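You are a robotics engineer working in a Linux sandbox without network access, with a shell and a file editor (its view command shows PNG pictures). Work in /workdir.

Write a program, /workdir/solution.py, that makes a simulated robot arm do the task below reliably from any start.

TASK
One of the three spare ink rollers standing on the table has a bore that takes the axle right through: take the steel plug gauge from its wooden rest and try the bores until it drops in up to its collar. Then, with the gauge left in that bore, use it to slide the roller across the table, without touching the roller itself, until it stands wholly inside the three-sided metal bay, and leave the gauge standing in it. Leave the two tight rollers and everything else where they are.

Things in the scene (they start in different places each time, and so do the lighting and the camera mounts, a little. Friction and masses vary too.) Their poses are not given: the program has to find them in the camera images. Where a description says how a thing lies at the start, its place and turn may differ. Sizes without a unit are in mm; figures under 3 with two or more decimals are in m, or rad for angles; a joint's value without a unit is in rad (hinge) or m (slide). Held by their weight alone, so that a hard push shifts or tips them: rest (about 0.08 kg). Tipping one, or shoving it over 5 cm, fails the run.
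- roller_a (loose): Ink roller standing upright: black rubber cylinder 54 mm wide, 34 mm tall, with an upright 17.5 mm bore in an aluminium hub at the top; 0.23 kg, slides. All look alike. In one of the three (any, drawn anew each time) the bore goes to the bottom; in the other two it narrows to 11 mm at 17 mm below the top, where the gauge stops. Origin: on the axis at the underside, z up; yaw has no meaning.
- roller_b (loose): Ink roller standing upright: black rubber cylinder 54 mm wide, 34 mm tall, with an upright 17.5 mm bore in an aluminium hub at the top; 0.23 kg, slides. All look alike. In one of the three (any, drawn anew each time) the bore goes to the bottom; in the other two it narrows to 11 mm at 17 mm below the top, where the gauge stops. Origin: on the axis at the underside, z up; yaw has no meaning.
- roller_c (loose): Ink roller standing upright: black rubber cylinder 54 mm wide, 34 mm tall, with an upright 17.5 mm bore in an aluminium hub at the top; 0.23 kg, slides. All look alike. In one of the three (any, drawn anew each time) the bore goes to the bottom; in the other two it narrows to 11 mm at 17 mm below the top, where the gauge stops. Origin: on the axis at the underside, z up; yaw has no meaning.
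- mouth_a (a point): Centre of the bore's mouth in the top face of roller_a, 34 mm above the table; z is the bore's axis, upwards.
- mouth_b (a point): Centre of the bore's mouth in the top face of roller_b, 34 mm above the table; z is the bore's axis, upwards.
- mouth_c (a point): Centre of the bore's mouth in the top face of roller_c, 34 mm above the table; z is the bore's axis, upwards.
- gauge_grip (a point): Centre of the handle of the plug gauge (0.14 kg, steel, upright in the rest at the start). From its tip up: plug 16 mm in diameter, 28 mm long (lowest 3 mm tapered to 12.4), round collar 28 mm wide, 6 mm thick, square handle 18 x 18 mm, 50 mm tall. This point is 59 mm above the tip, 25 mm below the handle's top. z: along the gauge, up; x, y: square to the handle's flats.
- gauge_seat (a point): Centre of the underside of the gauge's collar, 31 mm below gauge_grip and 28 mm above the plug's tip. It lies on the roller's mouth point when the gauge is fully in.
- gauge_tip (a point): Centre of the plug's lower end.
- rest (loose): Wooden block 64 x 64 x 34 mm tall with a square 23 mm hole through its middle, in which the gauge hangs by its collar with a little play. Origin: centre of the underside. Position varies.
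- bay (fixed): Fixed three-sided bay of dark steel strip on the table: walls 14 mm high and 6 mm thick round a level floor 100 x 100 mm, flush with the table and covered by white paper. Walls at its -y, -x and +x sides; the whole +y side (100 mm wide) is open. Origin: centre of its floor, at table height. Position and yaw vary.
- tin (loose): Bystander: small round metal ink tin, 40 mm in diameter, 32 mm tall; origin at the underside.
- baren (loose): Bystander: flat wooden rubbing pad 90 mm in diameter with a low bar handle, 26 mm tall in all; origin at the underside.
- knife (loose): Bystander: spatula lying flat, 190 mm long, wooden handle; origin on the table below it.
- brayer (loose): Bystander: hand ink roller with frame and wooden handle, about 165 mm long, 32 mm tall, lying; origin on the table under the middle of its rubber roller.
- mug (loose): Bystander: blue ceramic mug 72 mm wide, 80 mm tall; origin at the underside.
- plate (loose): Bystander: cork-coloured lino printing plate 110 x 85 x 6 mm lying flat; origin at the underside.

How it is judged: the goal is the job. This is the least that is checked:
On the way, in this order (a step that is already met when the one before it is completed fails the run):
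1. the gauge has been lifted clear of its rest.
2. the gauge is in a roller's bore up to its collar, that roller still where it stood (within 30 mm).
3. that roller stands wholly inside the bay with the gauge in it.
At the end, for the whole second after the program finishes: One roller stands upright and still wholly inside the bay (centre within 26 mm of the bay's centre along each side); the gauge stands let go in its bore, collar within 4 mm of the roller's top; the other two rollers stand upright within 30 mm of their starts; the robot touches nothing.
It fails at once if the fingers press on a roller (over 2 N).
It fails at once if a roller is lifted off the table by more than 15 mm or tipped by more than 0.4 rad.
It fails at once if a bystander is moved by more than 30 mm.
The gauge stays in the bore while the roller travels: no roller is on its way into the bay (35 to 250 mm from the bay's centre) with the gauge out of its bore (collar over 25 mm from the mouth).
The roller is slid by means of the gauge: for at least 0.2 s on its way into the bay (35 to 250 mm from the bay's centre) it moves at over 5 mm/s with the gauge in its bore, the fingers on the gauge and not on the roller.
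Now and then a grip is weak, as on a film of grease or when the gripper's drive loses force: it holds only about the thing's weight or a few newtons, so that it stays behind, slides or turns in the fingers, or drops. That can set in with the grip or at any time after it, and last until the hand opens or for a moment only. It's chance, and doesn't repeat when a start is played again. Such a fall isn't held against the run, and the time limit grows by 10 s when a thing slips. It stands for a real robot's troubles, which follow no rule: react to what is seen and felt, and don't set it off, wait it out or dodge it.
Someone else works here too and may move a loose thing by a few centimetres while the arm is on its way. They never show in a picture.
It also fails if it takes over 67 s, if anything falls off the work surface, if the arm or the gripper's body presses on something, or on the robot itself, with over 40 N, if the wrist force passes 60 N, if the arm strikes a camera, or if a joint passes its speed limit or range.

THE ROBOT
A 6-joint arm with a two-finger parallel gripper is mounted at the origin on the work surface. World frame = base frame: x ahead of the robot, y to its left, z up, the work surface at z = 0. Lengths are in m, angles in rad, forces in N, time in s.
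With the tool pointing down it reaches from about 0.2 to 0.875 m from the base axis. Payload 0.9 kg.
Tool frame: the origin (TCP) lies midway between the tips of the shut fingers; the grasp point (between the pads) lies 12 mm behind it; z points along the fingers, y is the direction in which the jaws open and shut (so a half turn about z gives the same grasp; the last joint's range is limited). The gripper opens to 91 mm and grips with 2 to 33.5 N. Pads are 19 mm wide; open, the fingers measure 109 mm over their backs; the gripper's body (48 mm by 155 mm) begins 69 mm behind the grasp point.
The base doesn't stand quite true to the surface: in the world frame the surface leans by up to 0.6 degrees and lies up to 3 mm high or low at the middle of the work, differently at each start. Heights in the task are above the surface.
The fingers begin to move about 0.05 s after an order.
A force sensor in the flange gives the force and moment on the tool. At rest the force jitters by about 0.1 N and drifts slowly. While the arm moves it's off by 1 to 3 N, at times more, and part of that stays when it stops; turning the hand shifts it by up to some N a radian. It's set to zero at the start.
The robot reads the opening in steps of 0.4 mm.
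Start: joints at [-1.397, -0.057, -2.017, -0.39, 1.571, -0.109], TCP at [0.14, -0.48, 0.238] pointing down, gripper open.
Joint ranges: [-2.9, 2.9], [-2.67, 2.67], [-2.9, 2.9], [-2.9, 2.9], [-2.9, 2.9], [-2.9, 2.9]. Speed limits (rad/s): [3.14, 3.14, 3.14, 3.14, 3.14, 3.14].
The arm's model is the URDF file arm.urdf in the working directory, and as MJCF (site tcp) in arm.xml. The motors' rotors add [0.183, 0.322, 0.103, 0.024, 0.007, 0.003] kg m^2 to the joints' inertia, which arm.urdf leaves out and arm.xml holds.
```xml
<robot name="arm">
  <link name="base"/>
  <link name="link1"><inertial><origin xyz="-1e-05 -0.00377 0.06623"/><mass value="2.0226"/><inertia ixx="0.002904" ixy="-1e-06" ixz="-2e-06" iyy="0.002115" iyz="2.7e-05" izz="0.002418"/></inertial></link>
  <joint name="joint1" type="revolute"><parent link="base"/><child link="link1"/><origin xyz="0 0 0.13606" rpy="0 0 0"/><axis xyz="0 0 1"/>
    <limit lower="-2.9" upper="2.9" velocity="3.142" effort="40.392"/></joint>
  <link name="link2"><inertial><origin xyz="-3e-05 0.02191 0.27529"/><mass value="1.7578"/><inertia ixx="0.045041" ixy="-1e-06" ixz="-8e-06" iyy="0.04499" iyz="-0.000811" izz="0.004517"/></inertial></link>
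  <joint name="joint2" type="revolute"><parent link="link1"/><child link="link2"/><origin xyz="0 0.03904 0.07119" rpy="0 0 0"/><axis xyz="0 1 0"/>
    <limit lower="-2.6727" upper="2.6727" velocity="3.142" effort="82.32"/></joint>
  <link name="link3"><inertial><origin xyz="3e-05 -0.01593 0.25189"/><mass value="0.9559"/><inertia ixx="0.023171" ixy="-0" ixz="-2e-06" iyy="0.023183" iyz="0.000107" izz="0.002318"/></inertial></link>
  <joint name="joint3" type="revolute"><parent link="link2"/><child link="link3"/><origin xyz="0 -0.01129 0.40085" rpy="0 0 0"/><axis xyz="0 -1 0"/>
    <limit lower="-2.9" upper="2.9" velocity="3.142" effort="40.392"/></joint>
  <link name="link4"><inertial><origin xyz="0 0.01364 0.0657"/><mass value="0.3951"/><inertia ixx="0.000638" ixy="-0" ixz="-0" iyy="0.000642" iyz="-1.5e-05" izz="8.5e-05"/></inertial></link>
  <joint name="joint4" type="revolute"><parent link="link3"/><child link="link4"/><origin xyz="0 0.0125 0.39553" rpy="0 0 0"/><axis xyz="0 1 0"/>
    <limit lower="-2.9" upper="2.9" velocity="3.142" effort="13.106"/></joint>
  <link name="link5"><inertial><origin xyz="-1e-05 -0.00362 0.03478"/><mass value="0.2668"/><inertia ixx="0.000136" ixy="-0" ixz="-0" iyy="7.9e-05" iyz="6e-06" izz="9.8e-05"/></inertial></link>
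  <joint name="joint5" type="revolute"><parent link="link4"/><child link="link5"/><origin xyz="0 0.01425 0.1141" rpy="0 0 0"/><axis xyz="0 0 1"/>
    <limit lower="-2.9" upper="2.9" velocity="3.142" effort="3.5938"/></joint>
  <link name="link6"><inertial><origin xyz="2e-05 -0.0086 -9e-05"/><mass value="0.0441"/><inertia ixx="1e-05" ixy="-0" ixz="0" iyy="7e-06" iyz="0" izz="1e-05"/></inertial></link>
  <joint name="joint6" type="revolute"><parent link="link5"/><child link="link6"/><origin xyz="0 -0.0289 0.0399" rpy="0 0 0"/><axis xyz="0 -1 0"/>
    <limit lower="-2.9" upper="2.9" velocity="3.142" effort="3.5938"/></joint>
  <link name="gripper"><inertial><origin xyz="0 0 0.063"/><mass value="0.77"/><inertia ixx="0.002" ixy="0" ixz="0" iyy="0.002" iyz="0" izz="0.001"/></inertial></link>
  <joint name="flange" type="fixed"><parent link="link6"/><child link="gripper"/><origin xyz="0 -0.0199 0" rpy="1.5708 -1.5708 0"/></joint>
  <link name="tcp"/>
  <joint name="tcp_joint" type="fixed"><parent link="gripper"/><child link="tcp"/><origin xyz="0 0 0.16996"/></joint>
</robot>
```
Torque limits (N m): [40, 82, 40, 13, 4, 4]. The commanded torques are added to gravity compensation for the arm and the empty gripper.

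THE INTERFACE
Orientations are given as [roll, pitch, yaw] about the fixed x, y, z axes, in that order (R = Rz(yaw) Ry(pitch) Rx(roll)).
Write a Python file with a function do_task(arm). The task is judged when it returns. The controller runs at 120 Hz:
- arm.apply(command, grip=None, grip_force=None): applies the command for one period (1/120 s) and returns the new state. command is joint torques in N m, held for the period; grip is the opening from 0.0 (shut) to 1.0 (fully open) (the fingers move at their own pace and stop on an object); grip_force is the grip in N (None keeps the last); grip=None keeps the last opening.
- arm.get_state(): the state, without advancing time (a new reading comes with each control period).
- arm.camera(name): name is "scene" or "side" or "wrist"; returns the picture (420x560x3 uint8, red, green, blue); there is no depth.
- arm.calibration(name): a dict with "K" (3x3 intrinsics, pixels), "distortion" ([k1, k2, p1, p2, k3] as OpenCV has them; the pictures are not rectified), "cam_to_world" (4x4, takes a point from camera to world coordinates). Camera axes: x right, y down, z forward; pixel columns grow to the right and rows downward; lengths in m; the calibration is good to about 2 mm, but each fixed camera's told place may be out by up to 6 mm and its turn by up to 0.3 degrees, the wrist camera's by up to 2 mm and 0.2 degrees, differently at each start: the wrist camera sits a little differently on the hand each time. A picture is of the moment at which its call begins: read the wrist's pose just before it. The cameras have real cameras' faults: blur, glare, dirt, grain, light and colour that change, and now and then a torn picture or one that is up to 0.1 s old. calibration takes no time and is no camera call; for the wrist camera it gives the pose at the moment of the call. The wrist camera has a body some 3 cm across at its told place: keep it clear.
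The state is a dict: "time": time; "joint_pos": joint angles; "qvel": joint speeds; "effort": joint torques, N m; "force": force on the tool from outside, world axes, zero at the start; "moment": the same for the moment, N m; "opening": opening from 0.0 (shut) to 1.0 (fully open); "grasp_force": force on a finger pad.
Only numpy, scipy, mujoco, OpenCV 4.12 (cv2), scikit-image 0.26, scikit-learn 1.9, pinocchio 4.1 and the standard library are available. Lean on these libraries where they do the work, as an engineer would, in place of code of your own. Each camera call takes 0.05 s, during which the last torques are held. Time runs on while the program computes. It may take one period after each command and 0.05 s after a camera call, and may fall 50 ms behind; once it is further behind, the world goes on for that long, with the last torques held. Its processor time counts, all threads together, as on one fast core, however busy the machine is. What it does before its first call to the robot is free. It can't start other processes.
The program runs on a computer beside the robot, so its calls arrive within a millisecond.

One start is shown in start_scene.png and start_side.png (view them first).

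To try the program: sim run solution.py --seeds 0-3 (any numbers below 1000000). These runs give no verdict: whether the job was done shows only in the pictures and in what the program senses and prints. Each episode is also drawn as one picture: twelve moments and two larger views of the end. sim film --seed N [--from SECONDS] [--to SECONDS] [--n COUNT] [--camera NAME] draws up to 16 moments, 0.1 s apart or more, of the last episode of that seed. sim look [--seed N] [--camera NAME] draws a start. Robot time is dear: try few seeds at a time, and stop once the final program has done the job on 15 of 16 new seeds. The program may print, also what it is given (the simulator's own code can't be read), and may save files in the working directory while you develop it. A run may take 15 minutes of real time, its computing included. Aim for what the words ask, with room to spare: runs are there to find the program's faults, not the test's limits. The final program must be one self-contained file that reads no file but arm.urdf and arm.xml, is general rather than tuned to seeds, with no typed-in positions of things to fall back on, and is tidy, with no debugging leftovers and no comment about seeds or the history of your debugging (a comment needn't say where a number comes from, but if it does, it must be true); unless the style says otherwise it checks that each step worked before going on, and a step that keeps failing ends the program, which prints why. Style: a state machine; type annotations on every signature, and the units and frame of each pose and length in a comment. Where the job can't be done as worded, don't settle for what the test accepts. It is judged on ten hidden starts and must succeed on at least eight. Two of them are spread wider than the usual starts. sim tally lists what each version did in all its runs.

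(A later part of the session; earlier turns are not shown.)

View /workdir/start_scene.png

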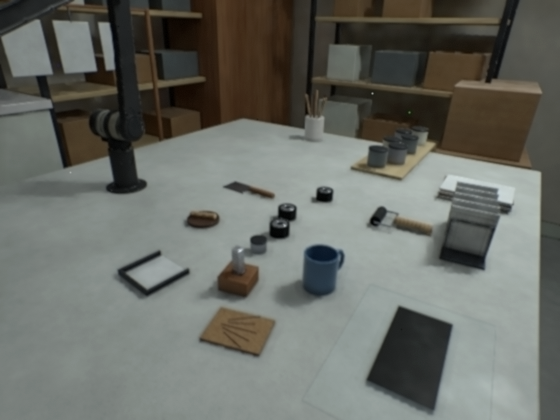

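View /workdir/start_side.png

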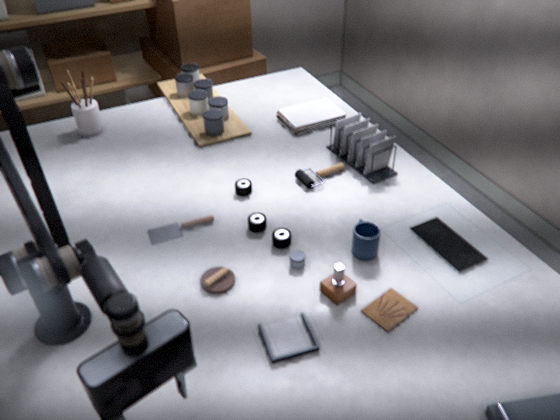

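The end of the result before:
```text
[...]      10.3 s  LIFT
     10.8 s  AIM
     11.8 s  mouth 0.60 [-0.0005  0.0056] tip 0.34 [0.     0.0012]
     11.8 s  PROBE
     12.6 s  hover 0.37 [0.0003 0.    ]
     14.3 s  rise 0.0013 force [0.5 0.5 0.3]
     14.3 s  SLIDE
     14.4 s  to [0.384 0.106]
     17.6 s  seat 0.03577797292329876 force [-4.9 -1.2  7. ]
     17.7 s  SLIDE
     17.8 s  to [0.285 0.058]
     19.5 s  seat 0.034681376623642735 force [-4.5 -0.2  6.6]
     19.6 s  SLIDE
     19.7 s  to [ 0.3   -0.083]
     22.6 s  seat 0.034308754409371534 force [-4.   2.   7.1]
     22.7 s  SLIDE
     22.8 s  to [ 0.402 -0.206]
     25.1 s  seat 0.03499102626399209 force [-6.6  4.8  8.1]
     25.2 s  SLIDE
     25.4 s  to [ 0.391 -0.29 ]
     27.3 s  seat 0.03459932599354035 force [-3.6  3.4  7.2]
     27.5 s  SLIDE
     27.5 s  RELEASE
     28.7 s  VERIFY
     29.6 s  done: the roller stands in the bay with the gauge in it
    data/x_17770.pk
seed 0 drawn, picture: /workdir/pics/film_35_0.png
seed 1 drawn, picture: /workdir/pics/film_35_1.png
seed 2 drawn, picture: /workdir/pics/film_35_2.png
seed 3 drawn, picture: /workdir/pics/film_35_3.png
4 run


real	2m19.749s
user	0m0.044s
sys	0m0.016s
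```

View /workdir/pics/film_35_3.png

```bash
cd /workdir; cat > dev/tr.py <<'E'
import sys,pickle,numpy as np,mujoco
np.set_printoptions(precision=1,suppress=True,linewidth=200,floatmode='fixed')
log,pics=pickle.load(open(f'data/{sys.argv[1]}.pk','rb')); a,b,k=float(sys.argv[2]),float(sys.argv[3]),int(sys.argv[4])
m=mujoco.MjModel.from_xml_path('arm.xml'); d=mujoco.MjData(m)
for l in log[(log[:,0]>a)&(log[:,0]<b)][::k]:
    d.qpos[:]=l[1:7]; mujoco.mj_kinematics(m,d); p=d.site_xpos[0]
    print(f'{l[0]:.2f}',p*1e3,'err',(l[17:20]-p)*1e3,'F',l[7:10],'M',l[10:13]*100,'gap,gf,ord',l[13:17])
E
python dev/tr.py a_03 4.8 8 6; echo; python dev/tr.py a_03 8.8 11.3 5;  echo; python dev/tr.py a_03 14.4 17.8 10
```

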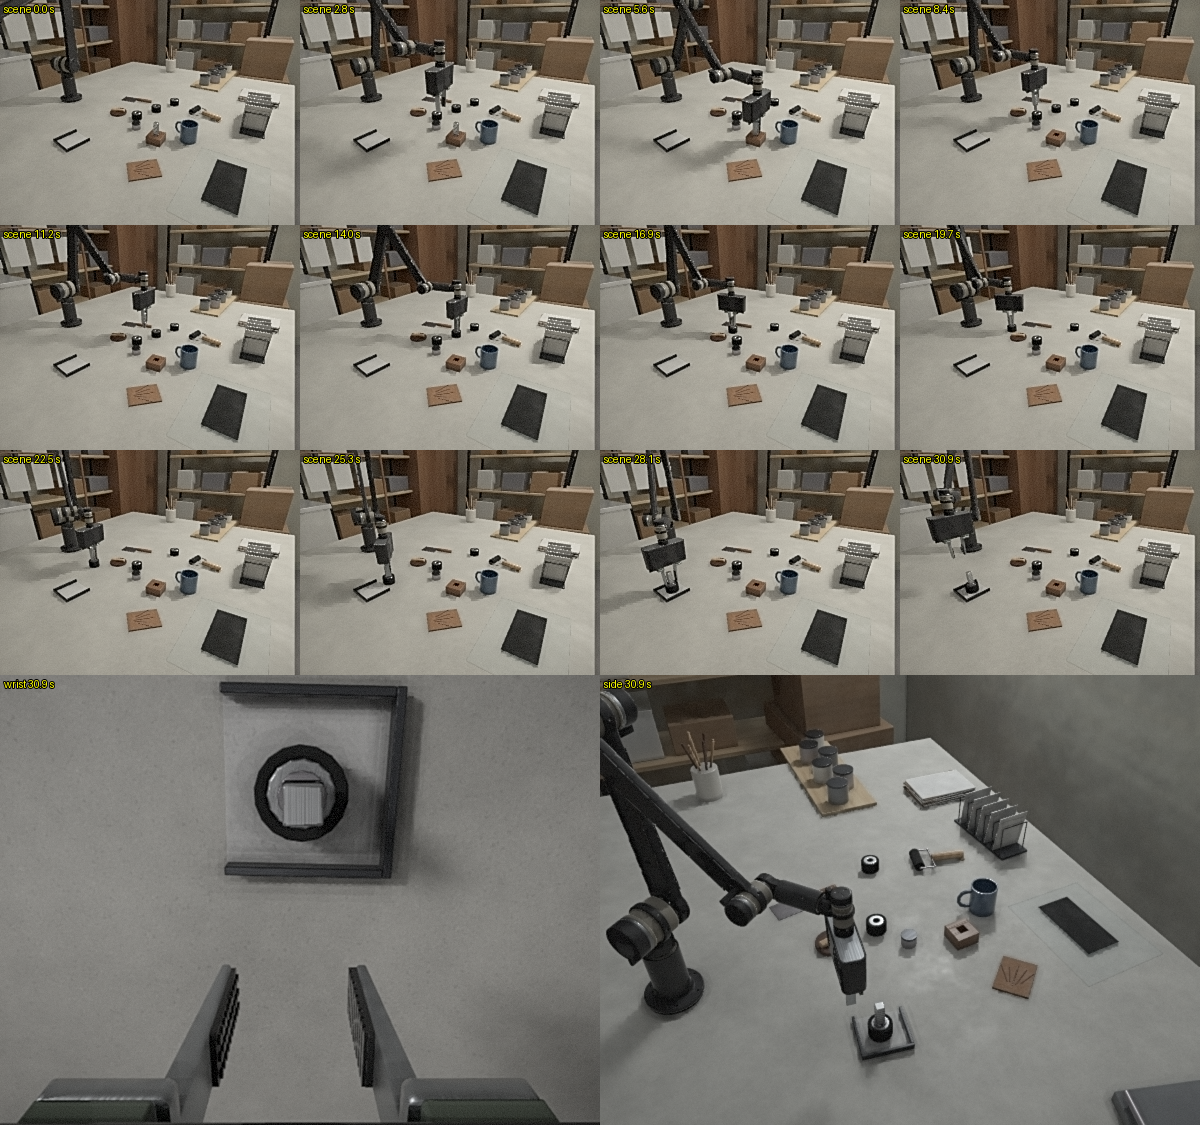

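```text
4.81 [ 686.4 -103.5   48.3] err [-0.1 -0.5 -0.3] F [-1.2  0.3 -0.4] M [ 1.4  2.2 -0.3] gap,gf,ord [26.4  0.0  0.0 33.0]
4.86 [ 686.4 -103.6   48.3] err [-0.1 -0.4 -0.3] F [-1.3  0.4 -0.0] M [ 1.8  0.2 -0.6] gap,gf,ord [19.0  0.0  0.0 33.0]
4.91 [ 686.4 -103.5   48.3] err [-0.1 -0.4 -0.3] F [-1.6  0.7  0.1] M [8.5 0.7 1.0] gap,gf,ord [17.9 33.0  0.0 33.0]
4.96 [ 686.4 -103.5   48.3] err [-0.1 -0.4 -0.3] F [-1.5  0.4 -0.1] M [ 8.1 -0.6 -0.7] gap,gf,ord [17.9  2.0  0.0  2.0]
5.01 [ 686.4 -103.5   48.3] err [-0.1 -0.4 -0.3] F [-1.5  0.4  0.0] M [ 8.5  1.0 -0.7] gap,gf,ord [17.9  2.0  0.0  2.0]
5.06 [ 686.5 -103.6   48.3] err [-0.2 -0.4 -0.4] F [-2.4  0.6  2.8] M [11.0 23.7 -0.4] gap,gf,ord [17.9  2.0  0.0  2.0]
5.11 [ 687.2 -103.7   48.0] err [-0.9 -0.2 -1.2] F [-2.2 -0.3  3.7] M [ 9.8 19.4 -1.7] gap,gf,ord [17.9  2.0  0.0  2.0]
5.16 [ 687.7 -103.8   47.0] err [-1.4 -0.2 -1.8] F [-1.7  0.3  3.7] M [14.2 14.3  0.4] gap,gf,ord [17.9  2.0  0.0  2.0]
5.21 [ 687.9 -103.8   45.6] err [-1.6 -0.2 -1.9] F [-2.1  0.4  3.4] M [16.2  9.7  0.0] gap,gf,ord [17.9  2.0  0.0  2.0]
5.26 [ 688.1 -103.8   44.1] err [-1.8 -0.2 -1.8] F [-0.9  0.3  3.8] M [16.4  5.3  0.8] gap,gf,ord [17.9  2.0  0.0  2.0]
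5.31 [ 688.1 -103.8   42.5] err [-1.8 -0.2 -1.7] F [-0.7  0.5  3.5] M [15.3  2.4 -1.0] gap,gf,ord [17.9  2.0  0.0  2.0]
5.36 [ 688.1 -103.8   40.8] err [-1.8 -0.2 -1.6] F [-0.6  0.7  4.1] M [13.7  0.5 -1.2] gap,gf,ord [17.9  2.0  0.0  2.0]
5.41 [ 688.1 -103.8   39.2] err [-1.7 -0.2 -1.4] F [-0.9  0.6  3.9] M [12.3 -0.6 -1.3] gap,gf,ord [17.9  2.0  0.0  2.0]
5.46 [ 688.2 -103.8   38.2] err [-1.9 -0.2 -1.8] F [-1.5  0.4  4.6] M [11.2 13.3 -2.0] gap,gf,ord [17.9  5.4  0.0  2.0]
5.51 [ 688.2 -103.8   38.1] err [-1.9 -0.2 -2.5] F [-3.2  0.6  7.9] M [17.7 42.5 -0.4] gap,gf,ord [17.9  5.6  0.0  2.0]
5.56 [ 688.2 -103.8   38.1] err [-1.9 -0.1 -3.3] F [-3.1  0.9  7.3] M [16.2 44.4 -0.1] gap,gf,ord [17.9 37.7  0.0 33.0]
5.61 [ 687.9 -103.8   38.3] err [-1.6 -0.2 -2.3] F [-0.3 -0.0 -0.5] M [ 1.6 -6.5 -0.4] gap,gf,ord [17.9 37.5  0.0 33.0]
5.66 [ 687.1 -103.7   38.2] err [-0.8 -0.2  0.1] F [-0.7 -0.1  1.3] M [  1.9 -10.5   0.4] gap,gf,ord [17.9 37.5  0.0 33.0]
5.71 [ 687.1 -103.8   38.2] err [-0.8 -0.2  0.4] F [-0.4  0.2  1.7] M [  2.9 -12.3  -0.1] gap,gf,ord [17.9 37.5  0.0 33.0]
5.76 [ 687.1 -103.8   38.2] err [-0.8 -0.2  0.4] F [-0.2  0.3  1.7] M [  4.2 -11.1  -1.2] gap,gf,ord [17.9 37.5  0.0 33.0]
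5.81 [ 687.1 -103.8   38.3] err [-0.8 -0.2  0.4] F [-0.3  0.0  0.1] M [  1.6 -11.7  -1.4] gap,gf,ord [17.9 37.5  0.0 33.0]
5.86 [ 686.6 -103.9   38.6] err [-0.3 -0.1  0.6] F [-1.0 -0.0 -2.7] M [ 1.2 -0.1 -0.1] gap,gf,ord [17.9 37.4  0.0 33.0]
5.91 [ 686.1 -104.1   40.8] err [0.2 0.1 0.7] F [-2.4  0.4 -3.3] M [0.4 2.4 0.0] gap,gf,ord [17.9 37.4  0.0 33.0]
5.96 [ 686.1 -104.1   45.6] err [0.2 0.2 0.3] F [-0.7  0.1 -2.8] M [ 0.4  0.1 -0.2] gap,gf,ord [17.9 37.4  0.0 33.0]
6.01 [ 686.2 -104.2   52.2] err [ 0.1  0.2 -0.3] F [-2.3 -0.1 -3.4] M [ 0.4  1.4 -1.1] gap,gf,ord [17.9 37.4  0.0 33.0]
6.06 [ 686.3 -104.2   59.4] err [ 0.0  0.2 -0.7] F [-2.1 -1.0 -1.3] M [ 1.1  1.4 -0.7] gap,gf,ord [17.9 37.4  0.0 33.0]
6.11 [ 686.2 -104.1   66.3] err [ 0.1  0.2 -0.7] F [-0.8 -0.3 -0.8] M [ 2.7  1.5 -0.2] gap,gf,ord [17.9 37.4  0.0 33.0]
6.16 [ 686.2 -104.1   71.9] err [ 0.1  0.2 -0.5] F [-1.4 -1.0 -1.5] M [ 1.0  1.3 -0.2] gap,gf,ord [17.9 37.4  0.0 33.0]
6.21 [ 686.2 -104.1   75.7] err [ 0.1  0.2 -0.2] F [-1.5 -0.7 -0.8] M [ 1.3  0.9 -0.8] gap,gf,ord [17.9 37.4  0.0 33.0]
6.26 [ 686.2 -104.2   77.4] err [0.1 0.2 0.2] F [-1.1  0.6 -1.3] M [0.7 1.5 0.3] gap,gf,ord [17.9 37.4  0.0 33.0]
6.31 [ 686.2 -104.1   77.6] err [0.1 0.2 0.5] F [-1.2  0.2 -1.9] M [ 2.0 -0.6 -1.1] gap,gf,ord [17.9 37.4  0.0 33.0]
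6.36 [ 686.2 -104.1   77.6] err [0.1 0.2 0.4] F [-0.8  0.2 -2.1] M [ 0.8 -0.6 -0.3] gap,gf,ord [17.9 37.4  0.0 33.0]
6.41 [ 685.5 -104.0   77.7] err [0.1 0.3 0.4] F [ 0.2  0.5 -2.3] M [-0.5 -2.3 -0.3] gap,gf,ord [17.9 37.4  0.0 33.0]
6.46 [ 683.4 -103.6   77.7] err [0.5 0.6 0.3] F [ 0.0 -0.5 -1.9] M [ 0.5 -6.8  0.2] gap,gf,ord [17.9 37.4  0.0 33.0]
6.51 [ 679.4 -102.7   77.8] err [1.0 1.3 0.3] F [-0.5 -0.6 -1.5] M [-0.6 -5.1 -1.1] gap,gf,ord [17.9 37.4  0.0 33.0]
6.56 [ 673.3 -101.7   77.8] err [1.6 2.6 0.2] F [-0.2 -0.1 -1.7] M [-0.7 -8.1 -0.8] gap,gf,ord [17.9 37.4  0.0 33.0]
6.61 [665.2 -98.8  77.9] err [2.1 3.1 0.2] F [ 0.7 -0.4 -0.5] M [-3.9 -6.4  0.8] gap,gf,ord [17.9 37.4  0.0 33.0]
6.66 [655.0 -93.6  77.9] err [2.4 2.1 0.2] F [-0.0  1.9 -2.8] M [-1.4 -6.3 -0.3] gap,gf,ord [17.9 37.4  0.0 33.0]
6.71 [642.8 -87.5  77.9] err [2.6 1.1 0.2] F [-0.9  1.1 -2.6] M [ 0.4 -5.3 -0.2] gap,gf,ord [17.9 37.4  0.0 33.0]
6.76 [628.7 -80.6  78.0] err [2.8 0.2 0.1] F [ 1.2  1.6 -1.5] M [-1.7 -4.7  0.1] gap,gf,ord [17.9 37.4  0.0 33.0]
6.81 [613.0 -73.3  78.0] err [ 3.0 -0.4  0.1] F [ 0.5 -0.1 -2.0] M [-0.4 -3.7  0.0] gap,gf,ord [17.9 37.4  0.0 33.0]
6.86 [595.9 -65.6  78.0] err [ 3.2 -0.8  0.1] F [-0.6  1.3 -3.2] M [ 0.8 -0.8 -0.7] gap,gf,ord [17.9 37.4  0.0 33.0]
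6.91 [578.0 -57.7  78.1] err [ 3.3 -1.0  0.0] F [ 0.6 -0.6 -2.0] M [ 0.5 -1.4 -0.7] gap,gf,ord [17.9 37.4  0.0 33.0]
6.96 [559.7 -49.7  78.1] err [ 3.4 -1.2  0.0] F [-0.5  1.5 -1.8] M [0.4 1.1 0.1] gap,gf,ord [17.9 37.4  0.0 33.0]
7.01 [541.4 -41.5  78.1] err [ 3.4 -1.4  0.0] F [ 1.2 -0.3 -2.5] M [0.1 2.4 0.1] gap,gf,ord [17.9 37.4  0.0 33.0]
7.06 [523.6 -33.4  78.1] err [ 3.3 -1.9  0.0] F [-0.3 -0.2 -1.3] M [ 1.4  3.4 -0.1] gap,gf,ord [17.9 37.4  0.0 33.0]
7.11 [506.7 -25.2  78.1] err [ 3.0 -2.7 -0.0] F [ 0.6  1.2 -2.3] M [ 1.7  5.8 -0.3] gap,gf,ord [17.9 37.4  0.0 33.0]
7.16 [491.2 -18.0  78.1] err [ 2.8 -3.0 -0.0] F [-1.7 -0.3 -2.9] M [ 2.7  6.4 -0.5] gap,gf,ord [17.9 37.4  0.0 33.0]
7.21 [477.2 -12.2  78.1] err [ 2.5 -2.7 -0.0] F [-1.4  0.9 -2.2] M [ 4.0  4.8 -0.3] gap,gf,ord [17.9 37.4  0.0 33.0]
7.26 [465.2  -7.2  78.1] err [ 2.2 -2.3 -0.0] F [-1.5  0.3 -2.6] M [2.0 8.0 0.1] gap,gf,ord [17.9 37.4  0.0 33.0]
7.31 [455.3  -3.1  78.1] err [ 1.8 -2.0 -0.1] F [-2.1 -0.7 -2.6] M [4.3 8.4 0.3] gap,gf,ord [17.9 37.4  0.0 33.0]
7.36 [447.6   0.2  78.1] err [ 1.4 -1.8 -0.0] F [-1.9  0.2 -2.1] M [3.1 7.1 0.3] gap,gf,ord [17.9 37.4  0.0 33.0]
7.41 [442.1   2.5  78.1] err [ 1.0 -1.6 -0.0] F [-1.6  0.5 -2.7] M [ 3.8  8.0 -0.1] gap,gf,ord [17.9 37.4  0.0 33.0]
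7.46 [438.6   4.0  78.2] err [ 0.6 -1.4 -0.1] F [-1.9  0.3 -2.0] M [ 3.5  6.4 -0.6] gap,gf,ord [17.9 37.4  0.0 33.0]
7.51 [436.8   4.7  78.1] err [ 0.3 -1.2 -0.0] F [-0.9  0.1 -2.4] M [3.0 3.9 0.1] gap,gf,ord [17.9 37.4  0.0 33.0]
7.56 [436.2   4.8  78.1] err [ 0.1 -1.0  0.0] F [-1.1 -0.2 -2.1] M [1.3 3.4 1.0] gap,gf,ord [17.9 37.4  0.0 33.0]
7.61 [436.2   4.7  78.1] err [ 0.0 -0.8  0.0] F [-0.7 -0.1 -1.9] M [-0.5 -0.3 -0.6] gap,gf,ord [17.9 37.4  0.0 33.0]
7.66 [436.2   4.7  78.1] err [ 0.0 -0.8  0.0] F [-0.8 -0.2 -2.0] M [ 0.2 -0.1 -1.3] gap,gf,ord [17.9 37.4  0.0 33.0]
7.71 [436.2   4.7  78.1] err [ 0.0 -0.9  0.0] F [-1.0 -0.1 -1.8] M [ 1.6  1.8 -0.5] gap,gf,ord [17.9 37.4  0.0 33.0]
7.81 [436.2   4.6  78.1] err [ 0.0 -0.8  0.0] F [-1.1 -0.5 -1.8] M [-0.1  0.6 -1.3] gap,gf,ord [17.9 37.4  0.0 33.0]

8.82 [501.3  14.7  78.3] err [-0.2 -1.2 -0.2] F [-1.3  0.2 -2.4] M [ 0.5  1.5 -0.0] gap,gf,ord [17.9 26.2  0.0 33.0]
8.91 [501.3  14.3  78.3] err [-0.2 -0.8 -0.2] F [-1.5  0.1 -1.8] M [ 1.6  1.7 -0.7] gap,gf,ord [17.9 26.2  0.0 33.0]
8.95 [501.2  14.2  77.6] err [-0.2 -0.7 -0.1] F [-1.1  0.1 -1.3] M [ 0.3  0.4 -0.3] gap,gf,ord [17.9 26.2  0.0 33.0]
8.99 [501.0  14.2  76.0] err [ 0.1 -0.8  0.3] F [-0.4 -0.1 -1.4] M [1.7 0.6 0.5] gap,gf,ord [17.9 26.2  0.0 33.0]
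9.03 [500.7  14.2  74.1] err [ 0.3 -0.8  0.5] F [-0.6  0.9 -2.3] M [0.0 1.3 0.2] gap,gf,ord [17.9 26.2  0.0 33.0]
9.07 [500.6  14.2  72.3] err [ 0.4 -0.8  0.6] F [-0.8  0.8 -1.9] M [ 1.4  1.4 -1.0] gap,gf,ord [17.9 26.2  0.0 33.0]
9.12 [500.7  14.2  70.7] err [ 0.4 -0.7  0.5] F [-0.5 -0.1 -2.1] M [ 2.4  1.1 -1.1] gap,gf,ord [17.9 26.2  0.0 33.0]
9.16 [500.8  14.1  69.2] err [ 0.3 -0.7  0.4] F [-0.9  0.0 -1.4] M [ 0.8  2.1 -1.5] gap,gf,ord [17.9 26.2  0.0 33.0]
9.20 [500.8  14.1  67.5] err [ 0.2 -0.6  0.4] F [-1.2 -0.0 -1.8] M [ 0.6  1.4 -1.4] gap,gf,ord [17.9 26.2  0.0 33.0]
9.24 [500.8  14.0  65.9] err [ 0.2 -0.6  0.4] F [-1.5  0.1 -1.6] M [ 0.4  1.8 -0.1] gap,gf,ord [17.9 26.2  0.0 33.0]
9.28 [500.9  14.0  64.2] err [ 0.2 -0.6  0.4] F [-1.5 -0.1 -1.5] M [ 0.6  2.7 -1.3] gap,gf,ord [17.9 26.2  0.0 33.0]
9.32 [500.9  14.0  62.5] err [ 0.2 -0.5  0.4] F [-1.8 -0.6 -1.6] M [ 1.3  0.9 -0.3] gap,gf,ord [17.9 26.2  0.0 33.0]
9.37 [501.0  13.9  60.9] err [ 0.1 -0.4  0.3] F [-1.6  0.3 -1.5] M [ 0.7 -2.7 -1.1] gap,gf,ord [17.9 26.2  0.0 33.0]
9.41 [501.1  13.8  59.4] err [-0.1 -0.3  0.2] F [-1.5  0.0 -1.5] M [ 0.2 -1.8 -0.5] gap,gf,ord [17.9 26.2  0.0 33.0]
9.45 [501.1  13.8  57.7] err [-0.1 -0.3  0.3] F [-1.4 -0.5 -1.1] M [ 0.2 -2.0  0.3] gap,gf,ord [17.9 26.2  0.0 33.0]
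9.49 [501.2  13.8  56.0] err [-0.1 -0.3  0.2] F [-1.1 -0.3 -1.1] M [ 2.0 -1.3 -0.2] gap,gf,ord [17.9 26.2  0.0 33.0]
9.53 [501.2  13.8  54.4] err [-0.1 -0.3  0.2] F [-1.2 -0.0 -0.7] M [ 0.1 -3.4 -0.2] gap,gf,ord [17.9 26.2  0.0 33.0]
9.57 [501.2  13.8  52.7] err [-0.1 -0.3  0.2] F [-0.8 -0.3 -0.9] M [ 1.2 -2.7 -0.8] gap,gf,ord [17.9 26.2  0.0 33.0]
9.62 [501.2  13.7  51.1] err [-0.1 -0.3  0.2] F [-1.2 -0.2 -1.2] M [ 1.1 -3.4  0.6] gap,gf,ord [17.9 26.2  0.0 33.0]
9.66 [501.2  13.7  49.4] err [-0.1 -0.3  0.2] F [-1.1  0.0 -1.3] M [ 0.2 -4.1 -0.3] gap,gf,ord [17.9 26.2  0.0 33.0]
9.70 [501.2  13.7  47.7] err [-0.2 -0.2  0.2] F [-1.4 -0.3 -1.1] M [ 0.4 -3.7 -0.0] gap,gf,ord [17.9 26.2  0.0 33.0]
9.74 [502.6  13.6  47.4] err [-1.5 -0.2 -1.2] F [-0.9  0.2  3.6] M [11.4  8.7 -0.5] gap,gf,ord [17.9 26.4  0.0 33.0]
9.78 [503.2  13.6  47.4] err [-2.2 -0.2 -2.1] F [-1.3  0.7  2.7] M [13.2  6.8 -0.1] gap,gf,ord [17.9 26.5  0.0 33.0]
9.82 [503.5  13.6  47.3] err [-2.4 -0.2 -2.6] F [-1.8  0.6  4.5] M [13.6 11.5 -0.3] gap,gf,ord [17.9 26.7  0.0 33.0]
9.87 [503.9  13.6  47.2] err [-2.9 -0.1 -3.1] F [-1.9  0.9  5.7] M [15.7 13.1 -0.7] gap,gf,ord [17.9 26.8  0.0 33.0]
9.91 [504.5  13.6  47.1] err [-3.4 -0.1 -3.6] F [-1.7  0.6  7.5] M [14.4 14.2 -0.5] gap,gf,ord [17.9 26.7  0.0 33.0]
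9.95 [504.8  13.6  47.2] err [-3.7 -0.2 -4.0] F [-1.6  0.0  5.0] M [ 8.1  6.6 -1.1] gap,gf,ord [17.9  4.2  0.0  2.0]
9.99 [504.8  13.6  47.2] err [-3.7 -0.2 -4.0] F [-1.6  0.2  4.5] M [ 7.7  5.2 -1.0] gap,gf,ord [17.9  4.6  0.0  2.0]
10.03 [504.8  13.6  47.2] err [-3.8 -0.2 -4.0] F [-1.7  0.7  5.8] M [ 7.6  5.9 -1.2] gap,gf,ord [17.9  4.9  0.0  2.0]
10.07 [505.1  13.6  47.1] err [-4.1 -0.1 -4.2] F [-0.2  0.9  4.5] M [10.5 -1.4 -0.0] gap,gf,ord [17.9 28.8  0.0 33.0]
10.12 [504.3  13.6  47.5] err [-3.2 -0.2 -3.6] F [-0.8  0.5  0.0] M [  3.0 -11.0  -0.9] gap,gf,ord [17.9 25.0  0.0 33.0]
10.16 [502.2  13.6  47.8] err [-1.2 -0.2 -1.4] F [-0.9 -0.2 -0.4] M [-0.1 -5.5 -0.5] gap,gf,ord [17.9 25.8  0.0 33.0]
10.20 [501.4  13.7  47.7] err [-0.3 -0.2 -0.1] F [-0.9 -0.0  2.0] M [-0.6 -3.5 -0.4] gap,gf,ord [17.9 26.2  0.0 33.0]
10.24 [501.4  13.6  47.7] err [-0.3 -0.2 -0.1] F [-0.3 -0.2  1.5] M [ 4.6 -3.8 -1.2] gap,gf,ord [17.9 26.2  0.0 33.0]
10.28 [501.4  13.6  47.7] err [-0.3 -0.2 -0.1] F [-0.9 -0.3  1.7] M [ 0.9 -5.2 -0.2] gap,gf,ord [17.9 26.2  0.0 33.0]
10.32 [501.4  13.7  47.7] err [-0.3 -0.2 -0.1] F [-1.0 -0.0  1.3] M [ 0.7 -4.5  0.2] gap,gf,ord [17.9 26.2  0.0 33.0]
10.37 [501.2  13.6  47.9] err [-0.2 -0.2 -0.0] F [-1.2  0.2 -2.4] M [ 0.9 -7.5 -0.1] gap,gf,ord [17.9 26.2  0.0 33.0]
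10.41 [500.6  13.6  48.7] err [ 0.4 -0.2  0.6] F [-0.8 -0.1 -3.7] M [ 1.4 -5.7  0.3] gap,gf,ord [17.9 26.2  0.0 33.0]
10.45 [500.0  13.5  51.1] err [ 1.0 -0.1  1.0] F [-1.9 -0.1 -3.7] M [ 0.4 -4.3 -0.6] gap,gf,ord [17.9 26.2  0.0 33.0]
10.49 [499.8  13.4  55.2] err [1.3 0.1 0.9] F [-2.7 -0.0 -2.2] M [ 0.9 -3.4 -0.1] gap,gf,ord [17.9 26.2  0.0 33.0]
10.53 [499.8  13.2  60.3] err [1.3 0.2 0.6] F [-1.2  0.1 -1.7] M [ 2.6  0.6 -0.4] gap,gf,ord [17.9 26.2  0.0 33.0]
10.57 [499.8  13.1  65.5] err [1.2 0.3 0.3] F [-1.3  0.2 -2.5] M [0.6 1.8 0.3] gap,gf,ord [17.9 26.2  0.0 33.0]
10.62 [499.9  13.1  69.9] err [1.1 0.4 0.2] F [-1.5 -1.2 -2.5] M [ 0.7  1.0 -0.6] gap,gf,ord [17.9 26.2  0.0 33.0]
10.66 [500.0  13.1  73.1] err [1.0 0.4 0.3] F [-1.6 -0.1 -2.0] M [0.8 0.6 0.2] gap,gf,ord [17.9 26.2  0.0 33.0]
10.70 [500.1  13.2  74.8] err [0.9 0.3 0.5] F [-0.8 -0.2 -1.7] M [-0.1  0.2 -1.2] gap,gf,ord [17.9 26.2  0.0 33.0]
10.74 [500.2  13.7  75.2] err [ 0.9 -0.2  0.8] F [-0.9  0.7 -2.3] M [ 9.5  1.3 -1.0] gap,gf,ord [17.9 26.2  0.0 33.0]
10.78 [500.1  13.5  75.1] err [ 0.9 -0.0  0.9] F [-1.5  0.0 -2.7] M [ 0.2  2.4 -1.1] gap,gf,ord [17.9 26.2  0.0 33.0]
10.82 [500.0  13.4  75.2] err [0.8 0.8 0.9] F [-0.9  0.0 -2.0] M [ 1.2 -4.2  0.1] gap,gf,ord [17.9 26.2  0.0 33.0]
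10.87 [499.1  14.3  75.1] err [1.1 2.6 0.9] F [-0.9 -2.9 -2.7] M [-27.7  -3.0   0.6] gap,gf,ord [17.9 26.2  0.0 33.0]
10.91 [497.8  20.1  75.1] err [1.2 2.2 0.9] F [-1.0 -2.6 -1.7] M [-16.0  -1.4  -0.8] gap,gf,ord [17.9 26.2  0.0 33.0]
10.95 [495.8  29.4  75.3] err [1.2 1.1 0.7] F [-0.3 -1.3 -2.4] M [-12.9  -0.7  -1.2] gap,gf,ord [17.9 26.2  0.0 33.0]
10.99 [493.2  41.5  75.4] err [ 1.2 -0.3  0.6] F [ 0.0 -1.7 -1.9] M [-7.1 -1.1 -0.7] gap,gf,ord [17.9 26.2  0.0 33.0]
11.03 [490.1  55.5  75.5] err [ 1.3 -1.6  0.6] F [-1.8 -0.6 -1.8] M [-3.8 -0.3  0.0] gap,gf,ord [17.9 26.2  0.0 33.0]
11.07 [486.7  70.3  75.5] err [ 1.3 -2.5  0.5] F [-1.7  1.2 -3.5] M [ 1.0  1.2 -0.1] gap,gf,ord [17.9 26.2  0.0 33.0]
11.12 [483.2  85.2  75.6] err [ 1.4 -3.2  0.5] F [-0.4  0.7 -3.2] M [ 0.0  1.0 -0.8] gap,gf,ord [17.9 26.2  0.0 33.0]
11.16 [479.7 100.5  75.6] err [ 1.6 -5.0  0.5] F [-1.9  1.0 -3.1] M [-0.5  2.9 -0.9] gap,gf,ord [17.9 26.2  0.0 33.0]
11.20 [476.7 113.4  75.6] err [ 1.7 -5.9  0.5] F [-1.1  3.5 -1.6] M [18.5  5.4  0.4] gap,gf,ord [17.9 26.2  0.0 33.0]
11.24 [474.5 122.4  75.6] err [ 1.7 -5.3  0.4] F [-2.5  2.6 -1.6] M [15.9  3.7 -1.5] gap,gf,ord [17.9 26.2  0.0 33.0]
11.28 [472.9 128.4  75.6] err [ 1.6 -4.3  0.5] F [-1.8  1.3 -2.7] M [14.3  4.9 -2.0] gap,gf,ord [17.9 26.2  0.0 33.0]

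14.43 [541.3 136.9  37.9] err [-1.1  0.1 -0.1] F [0.7 0.6 0.2] M [  5.8 -28.8   0.2] gap,gf,ord [17.9 26.2  0.0 33.0]
14.51 [541.3 136.8  37.9] err [-1.1  0.1 -0.1] F [0.6 0.6 0.1] M [  6.4 -29.2  -0.8] gap,gf,ord [17.9 26.2  0.0 33.0]
14.59 [541.3 136.7  37.9] err [-1.1  0.3 -0.0] F [0.4 0.1 0.3] M [  6.2 -26.7   0.1] gap,gf,ord [17.9 26.2  0.0 33.0]
14.68 [541.3 136.2  37.9] err [-1.1  0.7  0.1] F [-0.6 -0.5  0.2] M [  3.7 -10.4   2.1] gap,gf,ord [17.9 26.2  0.0 33.0]
14.76 [541.4 135.7  37.9] err [-1.2  1.3  0.1] F [-0.2  0.9  0.3] M [ -7.4 -17.3   3.0] gap,gf,ord [17.9 26.2  0.0 33.0]
14.84 [541.4 135.4  38.0] err [-1.2  1.6  0.2] F [-1.2 -1.8 -0.5] M [-11.7 -11.8   1.8] gap,gf,ord [17.9 26.2  0.0 33.0]
14.93 [541.1 135.3  38.0] err [-0.9  1.7  0.4] F [-0.8 -1.2 -1.1] M [-15.7 -14.9   1.6] gap,gf,ord [17.9 26.2  0.0 33.0]
15.01 [540.8 135.1  38.1] err [-0.6  1.8  0.5] F [-0.9 -1.7 -1.7] M [-15.5 -12.8   0.9] gap,gf,ord [17.9 26.2  0.0 33.0]
15.09 [540.4 135.1  38.2] err [-0.2  1.9  0.7] F [-0.6 -1.4 -1.1] M [-16.3  -7.1  -0.1] gap,gf,ord [17.9 26.2  0.0 33.0]
15.18 [540.1 135.0  38.4] err [0.1 1.9 0.8] F [ 0.6 -0.3  0.3] M [-16.9  -3.6   0.6] gap,gf,ord [17.9 26.2  0.0 33.0]
15.26 [539.8 135.1  38.5] err [0.4 1.9 0.9] F [-1.4 -0.8 -2.2] M [-18.7   0.3   2.0] gap,gf,ord [17.9 26.2  0.0 33.0]
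15.34 [539.6 135.2  38.7] err [0.6 1.7 0.9] F [-0.5 -0.4 -2.4] M [-18.1   4.4   0.4] gap,gf,ord [17.9 26.2  0.0 33.0]
15.43 [539.5 135.4  38.9] err [0.7 1.5 1.0] F [-0.4 -0.4 -1.6] M [-20.9  11.0   0.6] gap,gf,ord [17.9 26.2  0.0 33.0]
15.51 [539.5 135.9  39.1] err [0.8 1.1 1.0] F [ 0.3 -0.9 -1.9] M [-18.3  12.9  -0.3] gap,gf,ord [17.9 26.2  0.0 33.0]
15.59 [539.4 136.3  39.2] err [0.8 0.7 1.0] F [-0.8 -1.0 -2.4] M [-16.5  14.6  -0.0] gap,gf,ord [17.9 26.2  0.0 33.0]
15.68 [539.4 136.4  39.2] err [0.8 0.5 1.1] F [ 0.2 -0.7 -1.7] M [-16.3  15.7   1.4] gap,gf,ord [17.9 26.2  0.0 33.0]
15.76 [539.4 136.6  39.2] err [0.8 0.4 1.1] F [ 0.1 -1.3 -2.3] M [-16.3   9.4   0.4] gap,gf,ord [17.9 26.2  0.0 33.0]
15.84 [539.4 136.7  39.3] err [0.8 0.3 1.1] F [-0.3 -1.2 -1.9] M [-15.5  14.2   0.3] gap,gf,ord [17.9 26.2  0.0 33.0]
15.93 [539.3 136.8  39.4] err [0.9 0.1 1.0] F [ 0.8 -1.2 -2.3] M [-11.5  -2.0  -0.3] gap,gf,ord [17.9 26.2  0.0 33.0]
16.01 [538.0 137.1  40.4] err [ 1.2 -0.4 -0.1] F [ 1.5 -0.7 -2.5] M [ -3.4 -19.1  -0.3] gap,gf,ord [17.9 26.2  0.0 33.0]
16.09 [534.5 137.2  40.7] err [ 1.2 -1.1 -0.4] F [ 0.7 -0.1 -3.6] M [  3.0 -26.1  -0.2] gap,gf,ord [17.9 26.2  0.0 33.0]
16.18 [527.9 136.2  40.7] err [ 1.3 -1.5 -0.3] F [ 2.3 -0.7 -3.3] M [  4.7 -27.1   0.5] gap,gf,ord [17.9 26.2  0.0 33.0]
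16.26 [517.4 134.6  40.6] err [ 1.8 -1.7 -0.2] F [ 2.1  0.3 -1.3] M [  4.7 -24.7  -0.8] gap,gf,ord [17.9 26.2  0.0 33.0]
16.34 [504.0 132.1  40.5] err [ 2.1 -1.8 -0.2] F [ 1.9 -0.6 -3.1] M [  3.6 -23.0   0.5] gap,gf,ord [17.9 26.2  0.0 33.0]
16.43 [488.1 129.0  40.5] err [ 2.3 -1.8 -0.2] F [-0.8 -0.5 -2.7] M [  4.6 -21.8  -1.6] gap,gf,ord [17.9 26.2  0.0 33.0]
16.51 [470.7 125.5  40.5] err [ 2.4 -1.7 -0.2] F [-0.3 -0.5 -2.2] M [  5.0 -19.7  -1.1] gap,gf,ord [17.9 26.2  0.0 33.0]
16.59 [452.8 121.9  40.5] err [ 2.4 -1.6 -0.1] F [ 0.8  0.7 -2.0] M [  4.3 -18.8  -0.2] gap,gf,ord [17.9 26.2  0.0 33.0]
16.68 [435.5 118.2  40.5] err [ 2.3 -1.4 -0.1] F [ 0.8 -0.5 -1.8] M [  5.0 -17.1  -0.6] gap,gf,ord [17.9 26.2  0.0 33.0]
16.76 [419.7 114.7  40.5] err [ 2.0 -1.0 -0.1] F [ 1.7 -0.5 -2.5] M [  4.1 -14.7  -0.4] gap,gf,ord [17.9 26.2  0.0 33.0]
16.84 [406.4 111.8  40.5] err [ 1.7 -0.8 -0.1] F [ 2.0  1.6 -3.4] M [  2.5 -13.6   0.9] gap,gf,ord [17.9 26.2  0.0 33.0]
16.93 [396.2 109.6  40.4] err [ 1.4 -0.7 -0.0] F [ 0.1  1.7 -2.1] M [  4.5 -12.8   0.6] gap,gf,ord [17.9 26.2  0.0 33.0]
17.01 [389.5 108.2  40.4] err [ 0.9 -0.7 -0.1] F [ 0.9  0.2 -2.0] M [  3.4 -13.4   0.3] gap,gf,ord [17.9 26.2  0.0 33.0]
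17.09 [385.9 107.5  40.4] err [ 0.5 -0.8 -0.1] F [ 0.9  0.7 -2.0] M [  3.8 -14.1   0.2] gap,gf,ord [17.9 26.2  0.0 33.0]
17.18 [384.7 107.3  40.4] err [ 0.3 -0.8 -0.0] F [ 1.2  0.5 -2.6] M [  5.2 -17.4  -0.4] gap,gf,ord [17.9 26.2  0.0 33.0]
17.26 [384.8 107.3  40.4] err [ 0.2 -0.8 -0.0] F [ 1.3  0.2 -2.3] M [  6.0 -15.9  -0.3] gap,gf,ord [17.9 26.2  0.0 33.0]
17.34 [384.9 107.2  39.6] err [-0.0 -0.8 -0.1] F [ 0.4  0.0 -1.3] M [ 0.8 -4.4  1.2] gap,gf,ord [17.9 26.2  0.0 33.0]
17.43 [385.0 106.9  37.7] err [-0.1 -0.5 -0.2] F [-1.3 -0.3  0.5] M [-2.1 17.6 -0.1] gap,gf,ord [17.9 26.2  0.0 33.0]
17.51 [385.5 105.2  35.9] err [-0.5  1.2 -0.5] F [-1.9 -0.8  2.3] M [-3.3 37.2  2.9] gap,gf,ord [17.9 26.9  0.0 33.0]
17.59 [385.5 105.2  36.0] err [-0.5  1.2 -1.7] F [-0.7  0.0 -0.3] M [-3.1 16.0  0.5] gap,gf,ord [17.9 24.4  0.0 33.0]
17.68 [385.2 105.0  38.7] err [-0.3  1.4 -0.6] F [ 0.8 -0.9 -0.8] M [-0.8 -9.9 -0.8] gap,gf,ord [17.9 26.1  0.0 33.0]
```

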